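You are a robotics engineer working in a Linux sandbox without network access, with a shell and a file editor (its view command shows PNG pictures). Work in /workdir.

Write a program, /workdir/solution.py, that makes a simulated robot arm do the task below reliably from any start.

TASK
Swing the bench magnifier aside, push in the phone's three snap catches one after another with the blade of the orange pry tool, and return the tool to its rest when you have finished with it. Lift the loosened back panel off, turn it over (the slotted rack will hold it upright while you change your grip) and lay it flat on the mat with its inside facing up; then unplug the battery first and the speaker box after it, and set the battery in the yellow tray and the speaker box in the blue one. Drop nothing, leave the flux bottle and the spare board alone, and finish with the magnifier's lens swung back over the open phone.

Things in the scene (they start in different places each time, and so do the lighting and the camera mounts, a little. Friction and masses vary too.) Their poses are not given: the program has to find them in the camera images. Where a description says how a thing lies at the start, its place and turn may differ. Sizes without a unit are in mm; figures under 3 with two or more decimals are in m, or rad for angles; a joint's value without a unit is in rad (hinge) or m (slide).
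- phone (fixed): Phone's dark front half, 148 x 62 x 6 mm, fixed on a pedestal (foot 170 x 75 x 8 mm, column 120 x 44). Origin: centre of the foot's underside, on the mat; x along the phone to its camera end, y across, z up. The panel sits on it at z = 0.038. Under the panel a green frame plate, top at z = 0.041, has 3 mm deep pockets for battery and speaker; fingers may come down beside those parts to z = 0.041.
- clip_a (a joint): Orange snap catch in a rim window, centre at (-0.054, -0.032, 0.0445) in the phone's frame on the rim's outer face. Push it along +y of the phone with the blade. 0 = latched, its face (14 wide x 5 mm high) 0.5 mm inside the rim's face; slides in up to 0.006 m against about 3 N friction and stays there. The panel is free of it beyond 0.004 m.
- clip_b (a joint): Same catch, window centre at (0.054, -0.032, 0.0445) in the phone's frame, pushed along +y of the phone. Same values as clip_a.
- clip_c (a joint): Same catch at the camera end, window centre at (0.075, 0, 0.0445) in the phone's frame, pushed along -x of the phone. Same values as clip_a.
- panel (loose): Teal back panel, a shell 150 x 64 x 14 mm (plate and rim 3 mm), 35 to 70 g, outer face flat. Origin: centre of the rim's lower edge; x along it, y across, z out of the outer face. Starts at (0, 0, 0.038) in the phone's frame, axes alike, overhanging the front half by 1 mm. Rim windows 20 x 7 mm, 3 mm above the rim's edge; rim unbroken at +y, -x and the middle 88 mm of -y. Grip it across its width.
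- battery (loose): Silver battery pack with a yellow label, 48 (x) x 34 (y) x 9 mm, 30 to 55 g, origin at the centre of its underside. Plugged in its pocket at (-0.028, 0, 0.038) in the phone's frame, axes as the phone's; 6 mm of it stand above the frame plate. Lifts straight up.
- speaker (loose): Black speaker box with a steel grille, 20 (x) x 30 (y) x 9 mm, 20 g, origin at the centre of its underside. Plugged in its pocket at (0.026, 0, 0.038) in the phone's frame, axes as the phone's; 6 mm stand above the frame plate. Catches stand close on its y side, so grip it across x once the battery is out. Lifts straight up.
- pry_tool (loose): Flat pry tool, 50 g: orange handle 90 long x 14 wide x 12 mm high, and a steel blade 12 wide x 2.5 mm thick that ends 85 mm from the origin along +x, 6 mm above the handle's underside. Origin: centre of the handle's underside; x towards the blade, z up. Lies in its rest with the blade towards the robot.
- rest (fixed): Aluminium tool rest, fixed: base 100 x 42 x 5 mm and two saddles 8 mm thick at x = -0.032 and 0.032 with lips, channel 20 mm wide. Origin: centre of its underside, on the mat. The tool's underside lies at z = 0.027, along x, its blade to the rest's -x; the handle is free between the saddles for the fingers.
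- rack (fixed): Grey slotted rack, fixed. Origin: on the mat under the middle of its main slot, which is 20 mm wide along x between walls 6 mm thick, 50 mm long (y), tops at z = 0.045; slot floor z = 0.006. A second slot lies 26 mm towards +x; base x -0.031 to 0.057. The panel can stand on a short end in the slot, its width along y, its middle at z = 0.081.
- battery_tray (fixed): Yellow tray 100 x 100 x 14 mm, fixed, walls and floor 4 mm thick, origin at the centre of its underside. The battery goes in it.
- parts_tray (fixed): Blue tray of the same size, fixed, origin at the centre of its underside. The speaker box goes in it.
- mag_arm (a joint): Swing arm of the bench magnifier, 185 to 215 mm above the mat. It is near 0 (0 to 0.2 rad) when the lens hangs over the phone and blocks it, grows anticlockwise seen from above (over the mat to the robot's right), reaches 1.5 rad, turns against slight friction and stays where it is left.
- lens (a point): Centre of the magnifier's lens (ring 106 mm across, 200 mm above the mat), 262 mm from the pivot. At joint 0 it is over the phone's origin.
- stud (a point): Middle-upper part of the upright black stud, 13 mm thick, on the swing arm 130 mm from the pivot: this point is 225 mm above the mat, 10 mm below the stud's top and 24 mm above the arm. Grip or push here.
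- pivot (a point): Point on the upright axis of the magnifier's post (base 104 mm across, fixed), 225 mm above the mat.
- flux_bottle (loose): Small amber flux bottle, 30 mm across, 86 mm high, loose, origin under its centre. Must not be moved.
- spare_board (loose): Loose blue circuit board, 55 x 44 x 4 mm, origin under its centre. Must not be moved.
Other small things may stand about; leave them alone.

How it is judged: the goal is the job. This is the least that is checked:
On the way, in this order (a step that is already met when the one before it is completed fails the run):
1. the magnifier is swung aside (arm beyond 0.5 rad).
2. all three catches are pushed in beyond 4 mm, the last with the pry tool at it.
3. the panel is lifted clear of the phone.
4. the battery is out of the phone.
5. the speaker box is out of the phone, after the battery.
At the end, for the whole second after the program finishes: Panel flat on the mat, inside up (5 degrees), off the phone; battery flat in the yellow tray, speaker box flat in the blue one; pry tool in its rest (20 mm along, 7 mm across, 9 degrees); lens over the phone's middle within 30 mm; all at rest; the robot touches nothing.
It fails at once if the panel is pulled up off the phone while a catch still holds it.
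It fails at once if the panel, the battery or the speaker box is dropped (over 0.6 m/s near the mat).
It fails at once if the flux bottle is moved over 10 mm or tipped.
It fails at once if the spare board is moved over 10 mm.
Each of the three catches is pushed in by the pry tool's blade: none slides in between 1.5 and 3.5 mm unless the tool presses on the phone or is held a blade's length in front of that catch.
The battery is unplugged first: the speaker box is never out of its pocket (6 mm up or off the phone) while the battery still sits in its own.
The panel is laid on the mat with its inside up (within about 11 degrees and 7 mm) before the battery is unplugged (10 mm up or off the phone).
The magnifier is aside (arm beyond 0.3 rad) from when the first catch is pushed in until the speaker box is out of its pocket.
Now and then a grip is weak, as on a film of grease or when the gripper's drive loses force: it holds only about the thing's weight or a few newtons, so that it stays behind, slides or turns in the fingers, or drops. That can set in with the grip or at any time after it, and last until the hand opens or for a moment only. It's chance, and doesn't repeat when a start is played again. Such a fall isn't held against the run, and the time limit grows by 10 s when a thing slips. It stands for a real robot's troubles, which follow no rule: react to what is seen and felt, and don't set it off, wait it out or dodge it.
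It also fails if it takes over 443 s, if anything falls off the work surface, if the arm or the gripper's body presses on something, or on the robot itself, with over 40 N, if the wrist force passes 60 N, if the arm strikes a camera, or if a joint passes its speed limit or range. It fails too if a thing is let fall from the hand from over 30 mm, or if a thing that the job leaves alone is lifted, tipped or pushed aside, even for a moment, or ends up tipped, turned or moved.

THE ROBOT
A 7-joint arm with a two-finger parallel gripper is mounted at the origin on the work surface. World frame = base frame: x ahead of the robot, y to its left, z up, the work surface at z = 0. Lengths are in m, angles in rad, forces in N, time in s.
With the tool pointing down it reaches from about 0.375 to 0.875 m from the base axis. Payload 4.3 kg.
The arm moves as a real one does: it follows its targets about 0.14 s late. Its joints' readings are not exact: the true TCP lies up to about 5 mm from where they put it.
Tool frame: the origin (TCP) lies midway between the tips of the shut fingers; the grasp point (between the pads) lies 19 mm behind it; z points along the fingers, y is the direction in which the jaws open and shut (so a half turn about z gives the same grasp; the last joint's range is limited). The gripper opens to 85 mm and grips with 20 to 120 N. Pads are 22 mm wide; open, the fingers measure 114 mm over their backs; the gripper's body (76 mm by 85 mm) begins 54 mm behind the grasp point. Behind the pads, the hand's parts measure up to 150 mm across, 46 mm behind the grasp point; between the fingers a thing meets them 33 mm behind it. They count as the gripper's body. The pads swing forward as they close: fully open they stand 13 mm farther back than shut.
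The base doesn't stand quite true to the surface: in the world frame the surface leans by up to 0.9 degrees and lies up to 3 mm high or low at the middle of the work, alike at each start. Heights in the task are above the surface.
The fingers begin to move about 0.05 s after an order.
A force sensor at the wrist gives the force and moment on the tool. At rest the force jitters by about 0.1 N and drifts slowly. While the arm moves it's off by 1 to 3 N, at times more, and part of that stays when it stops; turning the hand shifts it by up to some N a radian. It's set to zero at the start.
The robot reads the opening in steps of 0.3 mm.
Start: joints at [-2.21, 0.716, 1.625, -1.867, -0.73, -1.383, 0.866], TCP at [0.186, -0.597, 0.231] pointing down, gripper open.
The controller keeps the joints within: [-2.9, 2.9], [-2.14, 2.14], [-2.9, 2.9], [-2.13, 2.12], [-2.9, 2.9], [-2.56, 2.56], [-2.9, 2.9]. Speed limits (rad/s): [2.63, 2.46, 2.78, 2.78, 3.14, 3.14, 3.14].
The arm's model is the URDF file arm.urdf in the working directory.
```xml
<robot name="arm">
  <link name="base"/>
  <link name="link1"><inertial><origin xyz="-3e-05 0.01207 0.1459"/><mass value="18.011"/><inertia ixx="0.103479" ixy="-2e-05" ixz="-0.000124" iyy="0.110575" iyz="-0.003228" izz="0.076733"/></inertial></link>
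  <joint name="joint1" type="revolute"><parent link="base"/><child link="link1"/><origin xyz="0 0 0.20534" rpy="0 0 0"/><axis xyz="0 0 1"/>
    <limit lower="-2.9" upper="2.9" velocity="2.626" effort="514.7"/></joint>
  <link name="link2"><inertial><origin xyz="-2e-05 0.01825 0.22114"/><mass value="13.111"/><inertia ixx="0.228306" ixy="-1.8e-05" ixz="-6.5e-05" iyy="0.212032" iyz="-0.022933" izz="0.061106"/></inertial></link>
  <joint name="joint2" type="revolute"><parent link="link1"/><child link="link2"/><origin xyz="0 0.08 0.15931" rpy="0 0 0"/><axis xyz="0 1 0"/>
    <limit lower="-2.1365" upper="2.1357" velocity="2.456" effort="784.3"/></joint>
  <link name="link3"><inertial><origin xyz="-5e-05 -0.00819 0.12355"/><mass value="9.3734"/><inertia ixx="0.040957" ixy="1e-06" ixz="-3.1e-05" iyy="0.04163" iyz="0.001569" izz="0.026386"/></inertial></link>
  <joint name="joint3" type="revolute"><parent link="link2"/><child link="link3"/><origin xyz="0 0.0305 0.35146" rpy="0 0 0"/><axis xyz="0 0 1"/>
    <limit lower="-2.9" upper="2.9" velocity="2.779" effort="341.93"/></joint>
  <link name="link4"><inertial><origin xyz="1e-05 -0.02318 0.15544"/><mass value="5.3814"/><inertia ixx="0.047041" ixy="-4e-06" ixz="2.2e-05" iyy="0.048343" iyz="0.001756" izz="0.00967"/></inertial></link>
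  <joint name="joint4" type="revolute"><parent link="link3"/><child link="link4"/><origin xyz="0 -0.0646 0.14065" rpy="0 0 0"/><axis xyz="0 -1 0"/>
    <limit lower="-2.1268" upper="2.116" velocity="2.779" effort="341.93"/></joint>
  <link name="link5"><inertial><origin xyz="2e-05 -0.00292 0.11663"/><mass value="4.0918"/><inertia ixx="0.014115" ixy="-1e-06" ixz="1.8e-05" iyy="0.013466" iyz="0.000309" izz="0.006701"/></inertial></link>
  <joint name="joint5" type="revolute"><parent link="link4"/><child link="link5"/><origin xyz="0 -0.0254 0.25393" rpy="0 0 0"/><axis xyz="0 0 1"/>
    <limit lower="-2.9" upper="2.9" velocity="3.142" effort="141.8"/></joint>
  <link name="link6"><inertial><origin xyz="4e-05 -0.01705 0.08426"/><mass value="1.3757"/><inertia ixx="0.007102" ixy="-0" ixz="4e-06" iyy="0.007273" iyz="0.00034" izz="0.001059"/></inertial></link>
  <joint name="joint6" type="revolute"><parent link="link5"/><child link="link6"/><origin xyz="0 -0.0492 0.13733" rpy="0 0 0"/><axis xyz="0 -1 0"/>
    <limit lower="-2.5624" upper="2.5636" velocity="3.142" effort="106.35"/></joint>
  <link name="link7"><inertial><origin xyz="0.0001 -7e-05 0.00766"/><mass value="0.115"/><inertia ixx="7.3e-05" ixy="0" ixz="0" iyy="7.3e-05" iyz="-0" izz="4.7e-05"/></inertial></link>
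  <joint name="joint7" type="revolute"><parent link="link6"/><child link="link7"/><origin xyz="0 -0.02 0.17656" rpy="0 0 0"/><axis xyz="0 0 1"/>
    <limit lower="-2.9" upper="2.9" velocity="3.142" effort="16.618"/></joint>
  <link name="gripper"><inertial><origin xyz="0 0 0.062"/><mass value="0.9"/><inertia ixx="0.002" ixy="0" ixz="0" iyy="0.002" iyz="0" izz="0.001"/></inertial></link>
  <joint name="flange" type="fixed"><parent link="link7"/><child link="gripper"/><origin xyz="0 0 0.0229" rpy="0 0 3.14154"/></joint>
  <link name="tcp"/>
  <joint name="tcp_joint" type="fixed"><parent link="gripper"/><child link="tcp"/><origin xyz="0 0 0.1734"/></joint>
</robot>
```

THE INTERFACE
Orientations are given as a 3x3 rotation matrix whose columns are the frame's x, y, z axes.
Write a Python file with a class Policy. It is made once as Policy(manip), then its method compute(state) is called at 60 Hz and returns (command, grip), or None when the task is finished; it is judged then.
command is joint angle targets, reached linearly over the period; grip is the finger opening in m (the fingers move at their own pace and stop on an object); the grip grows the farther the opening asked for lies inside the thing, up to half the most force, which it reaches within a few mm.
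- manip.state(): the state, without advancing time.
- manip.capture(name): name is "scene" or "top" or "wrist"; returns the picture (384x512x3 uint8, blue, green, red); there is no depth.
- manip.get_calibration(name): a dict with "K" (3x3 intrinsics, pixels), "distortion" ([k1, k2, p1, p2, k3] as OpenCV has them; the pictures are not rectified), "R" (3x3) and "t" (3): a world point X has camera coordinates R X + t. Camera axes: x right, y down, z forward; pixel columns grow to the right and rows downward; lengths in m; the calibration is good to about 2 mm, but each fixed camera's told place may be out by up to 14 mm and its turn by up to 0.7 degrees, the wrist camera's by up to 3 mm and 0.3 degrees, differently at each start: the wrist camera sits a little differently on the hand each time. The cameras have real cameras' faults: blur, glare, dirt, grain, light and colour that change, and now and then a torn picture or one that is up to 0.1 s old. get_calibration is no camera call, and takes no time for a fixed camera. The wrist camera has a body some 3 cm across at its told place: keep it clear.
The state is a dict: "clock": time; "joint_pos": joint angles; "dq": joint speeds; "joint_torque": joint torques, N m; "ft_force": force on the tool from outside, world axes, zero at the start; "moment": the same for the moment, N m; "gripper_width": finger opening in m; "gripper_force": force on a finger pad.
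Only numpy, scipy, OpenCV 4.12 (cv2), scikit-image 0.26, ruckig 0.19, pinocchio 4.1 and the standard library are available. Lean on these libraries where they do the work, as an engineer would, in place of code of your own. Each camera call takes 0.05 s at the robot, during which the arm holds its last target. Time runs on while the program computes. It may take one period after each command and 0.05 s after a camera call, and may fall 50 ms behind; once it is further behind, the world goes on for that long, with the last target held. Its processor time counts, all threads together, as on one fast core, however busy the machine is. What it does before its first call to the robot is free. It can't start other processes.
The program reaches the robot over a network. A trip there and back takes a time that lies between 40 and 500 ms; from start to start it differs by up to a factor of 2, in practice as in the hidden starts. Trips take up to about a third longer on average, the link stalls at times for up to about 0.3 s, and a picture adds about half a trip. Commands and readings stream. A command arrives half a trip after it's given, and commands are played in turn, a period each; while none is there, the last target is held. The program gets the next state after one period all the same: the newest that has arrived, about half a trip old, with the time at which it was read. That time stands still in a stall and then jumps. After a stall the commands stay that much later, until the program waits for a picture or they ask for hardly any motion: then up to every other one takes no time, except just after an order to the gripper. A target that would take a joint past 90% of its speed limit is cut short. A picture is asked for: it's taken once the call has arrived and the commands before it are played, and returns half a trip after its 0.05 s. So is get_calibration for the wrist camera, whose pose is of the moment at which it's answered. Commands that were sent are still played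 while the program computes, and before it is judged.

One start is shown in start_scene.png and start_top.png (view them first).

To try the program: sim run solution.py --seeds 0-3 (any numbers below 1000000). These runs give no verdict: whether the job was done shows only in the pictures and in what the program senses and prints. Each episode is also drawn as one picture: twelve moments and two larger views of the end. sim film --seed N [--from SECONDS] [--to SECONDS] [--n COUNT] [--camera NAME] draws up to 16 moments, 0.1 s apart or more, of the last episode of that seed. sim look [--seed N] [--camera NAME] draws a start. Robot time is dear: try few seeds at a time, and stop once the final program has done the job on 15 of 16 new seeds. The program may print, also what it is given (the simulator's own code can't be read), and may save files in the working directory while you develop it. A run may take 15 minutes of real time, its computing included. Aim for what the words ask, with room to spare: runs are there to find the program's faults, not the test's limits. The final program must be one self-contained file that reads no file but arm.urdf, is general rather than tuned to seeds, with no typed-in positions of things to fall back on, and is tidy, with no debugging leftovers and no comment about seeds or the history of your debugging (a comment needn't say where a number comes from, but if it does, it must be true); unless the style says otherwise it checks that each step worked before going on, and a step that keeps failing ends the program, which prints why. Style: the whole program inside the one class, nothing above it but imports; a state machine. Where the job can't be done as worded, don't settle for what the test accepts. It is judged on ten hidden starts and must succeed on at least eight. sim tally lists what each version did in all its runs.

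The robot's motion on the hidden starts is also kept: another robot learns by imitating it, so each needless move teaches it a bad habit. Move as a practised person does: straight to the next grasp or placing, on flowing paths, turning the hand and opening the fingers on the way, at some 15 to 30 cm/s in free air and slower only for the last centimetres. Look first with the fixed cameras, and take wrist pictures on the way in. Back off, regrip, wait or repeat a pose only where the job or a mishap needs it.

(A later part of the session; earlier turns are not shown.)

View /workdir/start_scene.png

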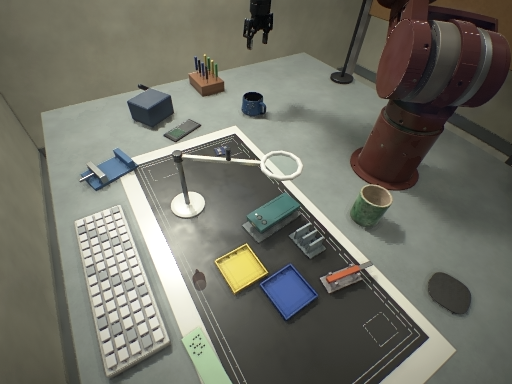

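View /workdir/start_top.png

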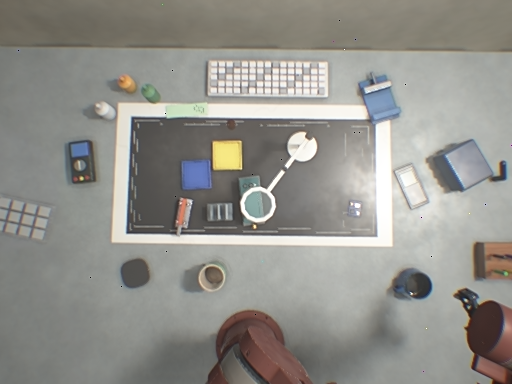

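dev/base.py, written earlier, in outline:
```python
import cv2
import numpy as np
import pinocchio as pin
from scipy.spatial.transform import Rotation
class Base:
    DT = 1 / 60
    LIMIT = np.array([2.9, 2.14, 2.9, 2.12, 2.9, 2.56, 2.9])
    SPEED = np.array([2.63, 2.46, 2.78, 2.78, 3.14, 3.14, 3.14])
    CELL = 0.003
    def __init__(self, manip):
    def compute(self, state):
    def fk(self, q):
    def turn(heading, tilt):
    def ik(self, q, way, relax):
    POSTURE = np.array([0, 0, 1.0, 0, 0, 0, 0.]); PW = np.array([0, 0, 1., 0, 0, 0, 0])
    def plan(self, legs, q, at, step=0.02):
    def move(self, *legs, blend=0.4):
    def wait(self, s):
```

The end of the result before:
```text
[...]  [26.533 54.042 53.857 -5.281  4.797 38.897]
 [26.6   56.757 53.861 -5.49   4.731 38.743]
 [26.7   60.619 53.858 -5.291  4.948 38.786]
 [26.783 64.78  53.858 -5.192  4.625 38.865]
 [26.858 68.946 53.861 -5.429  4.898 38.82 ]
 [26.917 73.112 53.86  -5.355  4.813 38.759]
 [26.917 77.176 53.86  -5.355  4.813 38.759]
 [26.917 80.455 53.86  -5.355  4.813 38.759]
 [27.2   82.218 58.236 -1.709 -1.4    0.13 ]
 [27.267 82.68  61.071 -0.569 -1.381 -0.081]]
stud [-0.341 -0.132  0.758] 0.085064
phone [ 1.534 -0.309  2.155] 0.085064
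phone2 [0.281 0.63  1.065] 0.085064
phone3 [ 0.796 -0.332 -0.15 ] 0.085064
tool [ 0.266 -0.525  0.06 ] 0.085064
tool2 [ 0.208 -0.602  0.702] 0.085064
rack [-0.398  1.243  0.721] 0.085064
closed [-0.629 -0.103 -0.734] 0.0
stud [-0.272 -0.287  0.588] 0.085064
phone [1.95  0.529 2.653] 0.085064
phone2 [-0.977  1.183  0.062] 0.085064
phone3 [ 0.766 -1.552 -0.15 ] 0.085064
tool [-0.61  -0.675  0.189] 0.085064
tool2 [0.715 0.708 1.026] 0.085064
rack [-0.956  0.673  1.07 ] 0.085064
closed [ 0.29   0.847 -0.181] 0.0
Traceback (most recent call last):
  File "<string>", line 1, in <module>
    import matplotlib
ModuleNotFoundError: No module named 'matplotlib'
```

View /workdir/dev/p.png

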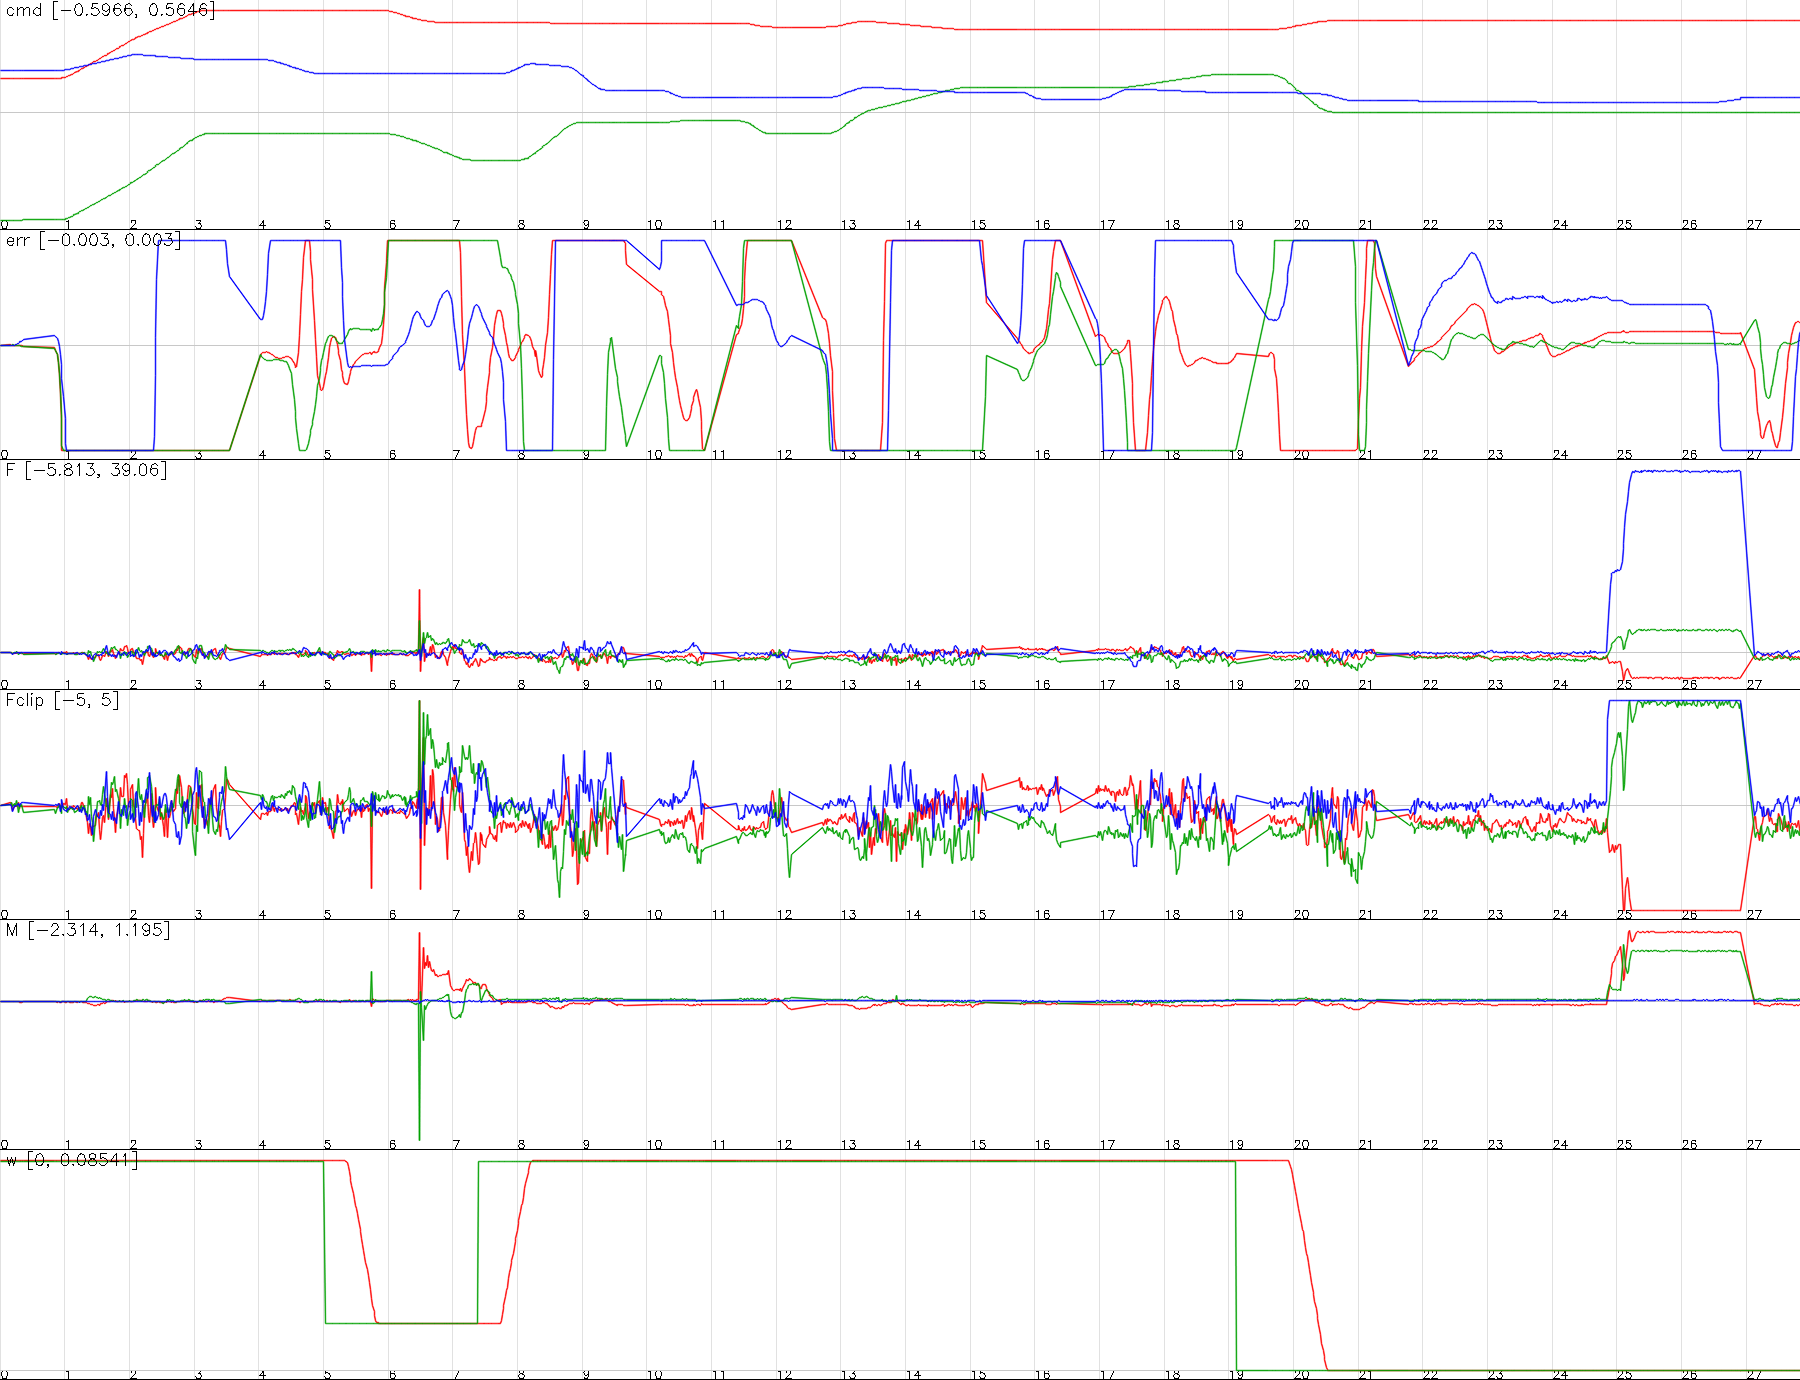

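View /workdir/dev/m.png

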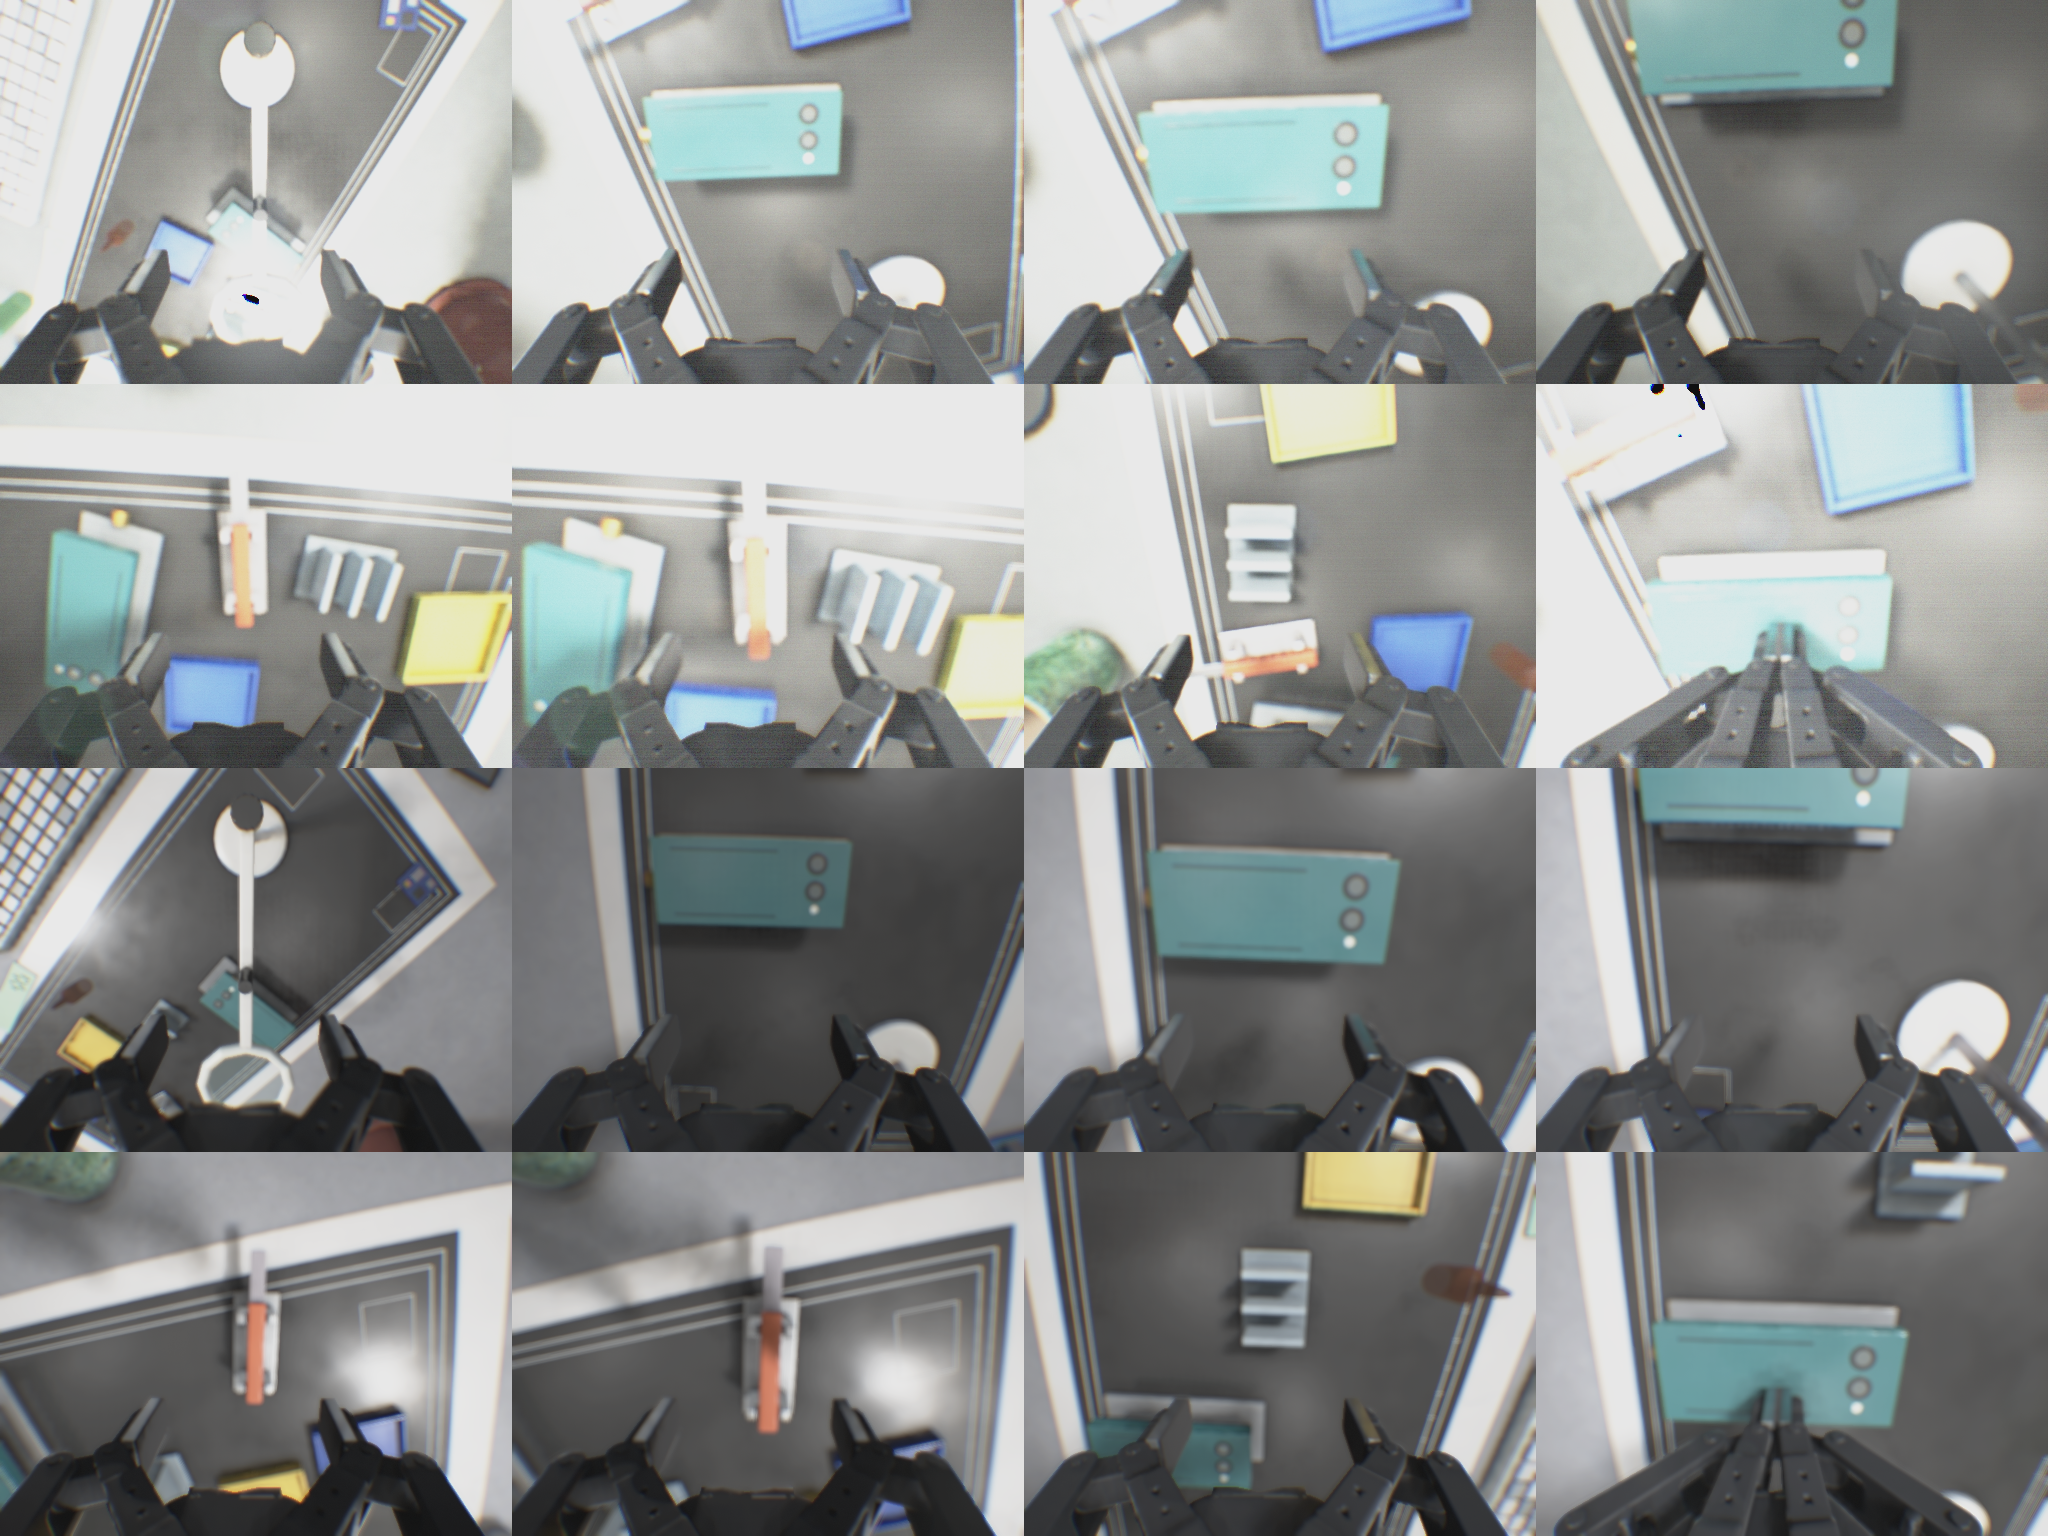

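```bash
cd /workdir/dev; cat > feas.py <<'E'
from base import *
import pickle,time
np.set_printoptions(precision=2,suppress=True,linewidth=170)
B=Base(None);A=pickle.load(open('layouts.pkl','rb'))
q0=np.array([-2.21,0.716,1.625,-1.867,-0.73,-1.383,0.866])
# self-motion manifold at some poses
def manifold(way):
    at=np.array([.186,-.597,.231,-1.27,0])
    r=B.plan([(np.array([.55,-.2,.3,0,0]),.3),(np.array([.6,0.1,.2,way[3]/2,way[4]]),.3)],q0,at)
    q=r[0][-1];at=np.array([.6,0.1,.2,way[3]/2,way[4]])
    out=[]
    def solve(q):
        R=B.turn(way[3],way[4])
        for i in range(100):
            J=pin.computeFrameJacobian(B.model,B.data,q,B.tcp,pin.LOCAL_WORLD_ALIGNED);T=B.data.oMf[B.tcp]
            e=np.r_[way[:3]-T.translation,pin.log3(R@T.rotation.T)]
            if e@e<1e-10:return q,J
            dq=np.linalg.pinv(J)@e;q=q+dq*min(1,.2/abs(dq).max())
        return None,None
    q,J=solve(q)
    if q is None: print('none');return
    for sg in(1,-1):
        p=q;n0=np.zeros(7);n0[2]=sg;rows=[]
        for k in range(40):
            p,J=solve(p)
            if p is None: break
            n=np.linalg.svd(J)[2][-1];n*=np.sign(n@n0);n0=n
            B.fk(p)
            if k%6==0:rows.append(np.r_[p,9,B.data.oMi[4].translation])
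            p=p+.12*n
        out+=rows[::-1] if sg==1 else rows[1:]
    print(way);print(np.array(out))
for w in ([.46,0,.05,0,0],[.62,-.1,.05,3.3,0],[.43,.04,.04,3.3,0],[.45,-.25,.21,1.,0],[.42,-.2,.04,1.57,0],[.55,.08,.04,0,.45],[.5,.36,.08,1.57,-1.1],[.5,.36,.08,1.57,.8],[.42,.05,.08,-1.57,-1.1],[.42,.05,.08,-1.57,.8]):
    manifold(np.array(w,float))
for s in (0,1,2,3):
    L=A[s];print(s,{k:v[:3] for k,v in L.items()})
E
python feas.py; python -c "
import pickle,numpy as np
L,P=pickle.load(open('../data/e1_3.pkl','rb'))
np.set_printoptions(precision=3,suppress=True,linewidth=150)
print(np.c_[L[:,0],L[:,3]*1e3,L[:,6]*1e3,L[:,7:10]][-175:-120:3])"
```

```text
[0.46 0.   0.05 0.   0.  ]
[[-0.75  2.23  2.9  -2.43 -0.82 -2.88  1.74  9.    0.39 -0.13  0.05]
 [-0.97  1.97  2.52 -2.49 -0.98 -2.44  1.59  9.    0.38 -0.27  0.14]
 [-1.09  1.6   2.2  -2.52 -1.05 -1.95  1.52  9.    0.36 -0.37  0.3 ]
 [-1.11  1.18  1.91 -2.52 -1.07 -1.44  1.44  9.    0.33 -0.37  0.49]
 [-1.02  0.8   1.56 -2.5  -1.05 -0.97  1.32  9.    0.3  -0.28  0.66]
 [-0.76  0.57  1.11 -2.44 -0.93 -0.65  1.1   9.    0.28 -0.16  0.75]
 [-0.42  0.51  0.66 -2.32 -0.68 -0.5   0.79  9.    0.28 -0.06  0.77]
 [-0.11  0.54  0.28 -2.19 -0.33 -0.46  0.42  9.    0.27  0.02  0.78]
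 [ 0.15  0.62 -0.06 -2.04  0.07 -0.49  0.04  9.    0.27  0.09  0.77]
 [ 0.37  0.75 -0.39 -1.9   0.49 -0.59 -0.34  9.    0.28  0.16  0.74]
 [ 0.54  0.94 -0.74 -1.79  0.89 -0.78 -0.67  9.    0.29  0.25  0.69]
 [ 0.64  1.22 -1.1  -1.73  1.26 -1.08 -0.92  9.    0.31  0.33  0.59]
 [ 0.64  1.55 -1.47 -1.71  1.57 -1.47 -1.07  9.    0.33  0.38  0.44]]
[ 0.62 -0.1   0.05  3.3   0.  ]
[[-0.37  2.16  3.14 -1.61 -3.14 -2.59 -3.67  9.    0.44  0.02  0.09]
 [-0.54  2.16  2.89 -1.75 -2.66 -2.68 -3.27  9.    0.43 -0.06  0.08]
 [-0.71  2.11  2.68 -1.88 -2.16 -2.66 -2.84  9.    0.42 -0.14  0.09]
 [-0.91  1.97  2.41 -1.98 -1.72 -2.47 -2.48  9.    0.39 -0.25  0.13]
 [-1.06  1.67  2.07 -2.03 -1.43 -2.06 -2.33  9.    0.36 -0.35  0.26]
 [-1.09  1.29  1.74 -2.03 -1.25 -1.59 -2.33  9.    0.33 -0.38  0.44]
 [-0.97  0.95  1.36 -2.   -1.05 -1.16 -2.46  9.    0.33 -0.31  0.6 ]
 [-0.72  0.76  0.92 -1.9  -0.79 -0.88 -2.69  9.    0.33 -0.19  0.68]
 [-0.41  0.73  0.48 -1.76 -0.46 -0.77 -3.    9.    0.34 -0.09  0.71]
 [-0.13  0.79  0.08 -1.6  -0.08 -0.76 -3.32  9.    0.35 -0.    0.71]
 [ 0.09  0.91 -0.31 -1.45  0.33 -0.83 -3.63  9.    0.37  0.08  0.68]
 [ 0.25  1.1  -0.7  -1.33  0.76 -0.99 -3.9   9.    0.39  0.16  0.62]
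 [ 0.32  1.34 -1.11 -1.25  1.19 -1.23 -4.11  9.    0.42  0.23  0.53]]
[0.43 0.04 0.04 3.3  0.  ]
[[-0.58  2.34  3.14 -2.37  0.07 -3.12 -0.67  9.    0.39 -0.05  0.02]
 [-0.63  2.31  3.05 -2.46 -0.42 -2.98 -1.15  9.    0.39 -0.07  0.03]
 [-0.81  2.15  2.74 -2.54 -0.78 -2.66 -1.46  9.    0.4  -0.17  0.07]
 [-0.98  1.82  2.4  -2.59 -0.94 -2.2  -1.59  9.    0.39 -0.3   0.2 ]
 [-1.04  1.42  2.1  -2.6  -1.03 -1.7  -1.66  9.    0.37 -0.36  0.38]
 [-1.02  1.01  1.8  -2.6  -1.08 -1.21 -1.74  9.    0.34 -0.32  0.57]
 [-0.85  0.68  1.39 -2.57 -1.08 -0.78 -1.88  9.    0.31 -0.2   0.71]
 [-0.54  0.53  0.91 -2.48 -0.95 -0.51 -2.12  9.    0.29 -0.09  0.76]
 [-0.21  0.51  0.5  -2.36 -0.64 -0.4  -2.46  9.    0.27 -0.    0.78]
 [ 0.07  0.55  0.17 -2.23 -0.25 -0.38 -2.86  9.    0.26  0.06  0.78]
 [ 0.3   0.63 -0.12 -2.09  0.18 -0.43 -3.26  9.    0.26  0.13  0.77]
 [ 0.5   0.77 -0.44 -1.95  0.6  -0.55 -3.65  9.    0.26  0.2   0.74]
 [ 0.66  0.97 -0.78 -1.85  1.   -0.77 -3.98  9.    0.26  0.29  0.68]]
[ 0.45 -0.25  0.21  1.    0.  ]
[[-1.11  1.9   3.07 -2.07 -0.42 -2.96  0.65  9.    0.36 -0.34  0.2 ]
 [-1.28  1.78  2.81 -2.15 -0.76 -2.66  0.24  9.    0.3  -0.41  0.24]
 [-1.49  1.49  2.49 -2.2  -0.84 -2.2   0.    9.    0.2  -0.48  0.37]
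 [-1.64  1.1   2.22 -2.22 -0.8  -1.72 -0.19  9.    0.12 -0.47  0.54]
 [-1.7   0.69  1.95 -2.22 -0.66 -1.29 -0.44  9.    0.09 -0.37  0.71]
 [-1.56  0.37  1.56 -2.17 -0.44 -1.01 -0.76  9.    0.11 -0.24  0.8 ]
 [-1.21  0.29  1.03 -2.08 -0.31 -0.94 -1.01  9.    0.14 -0.15  0.82]
 [-0.8   0.32  0.5  -1.94 -0.19 -0.92 -1.21  9.    0.17 -0.09  0.82]
 [-0.41  0.41 -0.   -1.79  0.   -0.93 -1.41  9.    0.2  -0.04  0.82]
 [-0.1   0.58 -0.46 -1.65  0.3  -0.99 -1.67  9.    0.25  0.03  0.79]
 [ 0.08  0.81 -0.88 -1.54  0.67 -1.12 -1.96  9.    0.32  0.09  0.74]
 [ 0.12  1.09 -1.27 -1.48  1.06 -1.35 -2.22  9.    0.39  0.14  0.65]
 [ 0.06  1.39 -1.66 -1.46  1.4  -1.68 -2.42  9.    0.47  0.14  0.51]]
[ 0.42 -0.2   0.04  1.57  0.  ]
[[-1.05  2.33  3.11 -2.37 -0.67 -3.1  -0.12  9.    0.33 -0.22  0.02]
 [-1.25  2.21  2.78 -2.44 -0.98 -2.79 -0.41  9.    0.28 -0.31  0.05]
 [-1.46  1.91  2.4  -2.49 -1.06 -2.32 -0.48  9.    0.21 -0.43  0.16]
 [-1.55  1.51  2.09 -2.51 -1.1  -1.82 -0.53  9.    0.16 -0.49  0.34]
 [-1.53  1.1   1.79 -2.51 -1.11 -1.32 -0.6   9.    0.14 -0.46  0.53]
 [-1.39  0.75  1.41 -2.48 -1.07 -0.87 -0.73  9.    0.17 -0.36  0.68]
 [-1.09  0.57  0.94 -2.4  -0.92 -0.59 -0.97  9.    0.21 -0.24  0.75]
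 [-0.76  0.54  0.53 -2.28 -0.62 -0.46 -1.31  9.    0.24 -0.16  0.77]
 [-0.48  0.58  0.18 -2.14 -0.23 -0.44 -1.69  9.    0.27 -0.09  0.77]
 [-0.24  0.67 -0.14 -1.99  0.18 -0.49 -2.08  9.    0.3  -0.03  0.76]
 [-0.04  0.81 -0.47 -1.86  0.6  -0.61 -2.45  9.    0.34  0.04  0.72]
 [ 0.12  1.03 -0.82 -1.76  1.   -0.84 -2.77  9.    0.39  0.11  0.66]
 [ 0.2   1.32 -1.19 -1.71  1.36 -1.17 -2.98  9.    0.44  0.18  0.54]]
[0.55 0.08 0.04 0.   0.45]
[[-0.21  2.13  2.91 -1.46 -2.6  -2.88  0.36  9.    0.44  0.08  0.09]
 [-0.31  2.12  2.8  -1.57 -2.07 -2.91  0.81  9.    0.44  0.04  0.09]
 [-0.46  2.07  2.61 -1.67 -1.56 -2.81  1.21  9.    0.45 -0.04  0.1 ]
 [-0.65  1.84  2.22 -1.73 -1.23 -2.44  1.3   9.    0.46 -0.16  0.18]
 [-0.71  1.5   1.82 -1.73 -1.03 -2.01  1.19  9.    0.46 -0.23  0.34]
 [-0.62  1.17  1.42 -1.69 -0.81 -1.64  0.98  9.    0.45 -0.2   0.5 ]
 [-0.39  0.97  0.96 -1.58 -0.55 -1.4   0.7   9.    0.43 -0.1   0.6 ]
 [-0.1   0.92  0.48 -1.43 -0.26 -1.31  0.42  9.    0.41  0.01  0.64]
 [ 0.17  1.    0.01 -1.26  0.07 -1.33  0.15  9.    0.4   0.12  0.63]
 [ 0.37  1.17 -0.45 -1.1   0.45 -1.42 -0.1   9.    0.39  0.21  0.58]
 [ 0.47  1.38 -0.9  -1.    0.86 -1.58 -0.3   9.    0.39  0.28  0.51]
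 [ 0.48  1.61 -1.37 -0.95  1.28 -1.79 -0.46  9.    0.39  0.32  0.41]
 [ 0.41  1.82 -1.85 -0.96  1.7  -2.04 -0.56  9.    0.4   0.32  0.31]]
[[25.292 52.15  53.674 -0.862  3.595 18.455]
 [25.342 52.15  53.673 -1.275  3.927 18.366]
 [25.392 52.15  53.672 -2.027  4.797 19.012]
 [25.45  52.15  53.634 -5.125  3.42  25.094]
 [25.5   52.15  53.589 -4.68   4.524 34.033]
 [25.542 52.15  53.556 -3.897  6.684 39.692]
 [25.592 52.15  53.533 -5.311  7.8   43.773]
 [25.65  52.15  53.513 -7.578  8.044 47.865]
 [25.692 52.15  53.502 -7.279  8.08  50.495]
 [25.742 52.15  53.492 -7.321  8.923 51.586]
 [25.792 52.15  53.492 -7.276  8.68  51.91 ]
 [25.842 52.15  53.493 -7.215  8.638 51.413]
 [25.892 52.15  53.492 -7.426  8.741 51.682]
 [25.933 52.15  53.491 -7.223  8.495 51.816]
 [26.    52.15  53.489 -7.293  8.651 51.744]
 [26.033 52.15  53.493 -7.489  8.442 51.823]
 [26.075 52.15  53.492 -7.39   8.444 51.711]
 [26.142 52.15  53.494 -7.439  8.439 51.457]
 [26.2   52.15  53.495 -7.441  8.519 51.883]]
Traceback (most recent call last):
  File "/workdir/dev/feas.py", line 34, in <module>
    manifold(np.array(w,float))
    ~~~~~~~~^^^^^^^^^^^^^^^^^^^
  File "/workdir/dev/feas.py", line 10, in manifold
    q=r[0][-1];at=np.array([.6,0.1,.2,way[3]/2,way[4]])
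      ~^^^
TypeError: 'NoneType' object is not subscriptable
```

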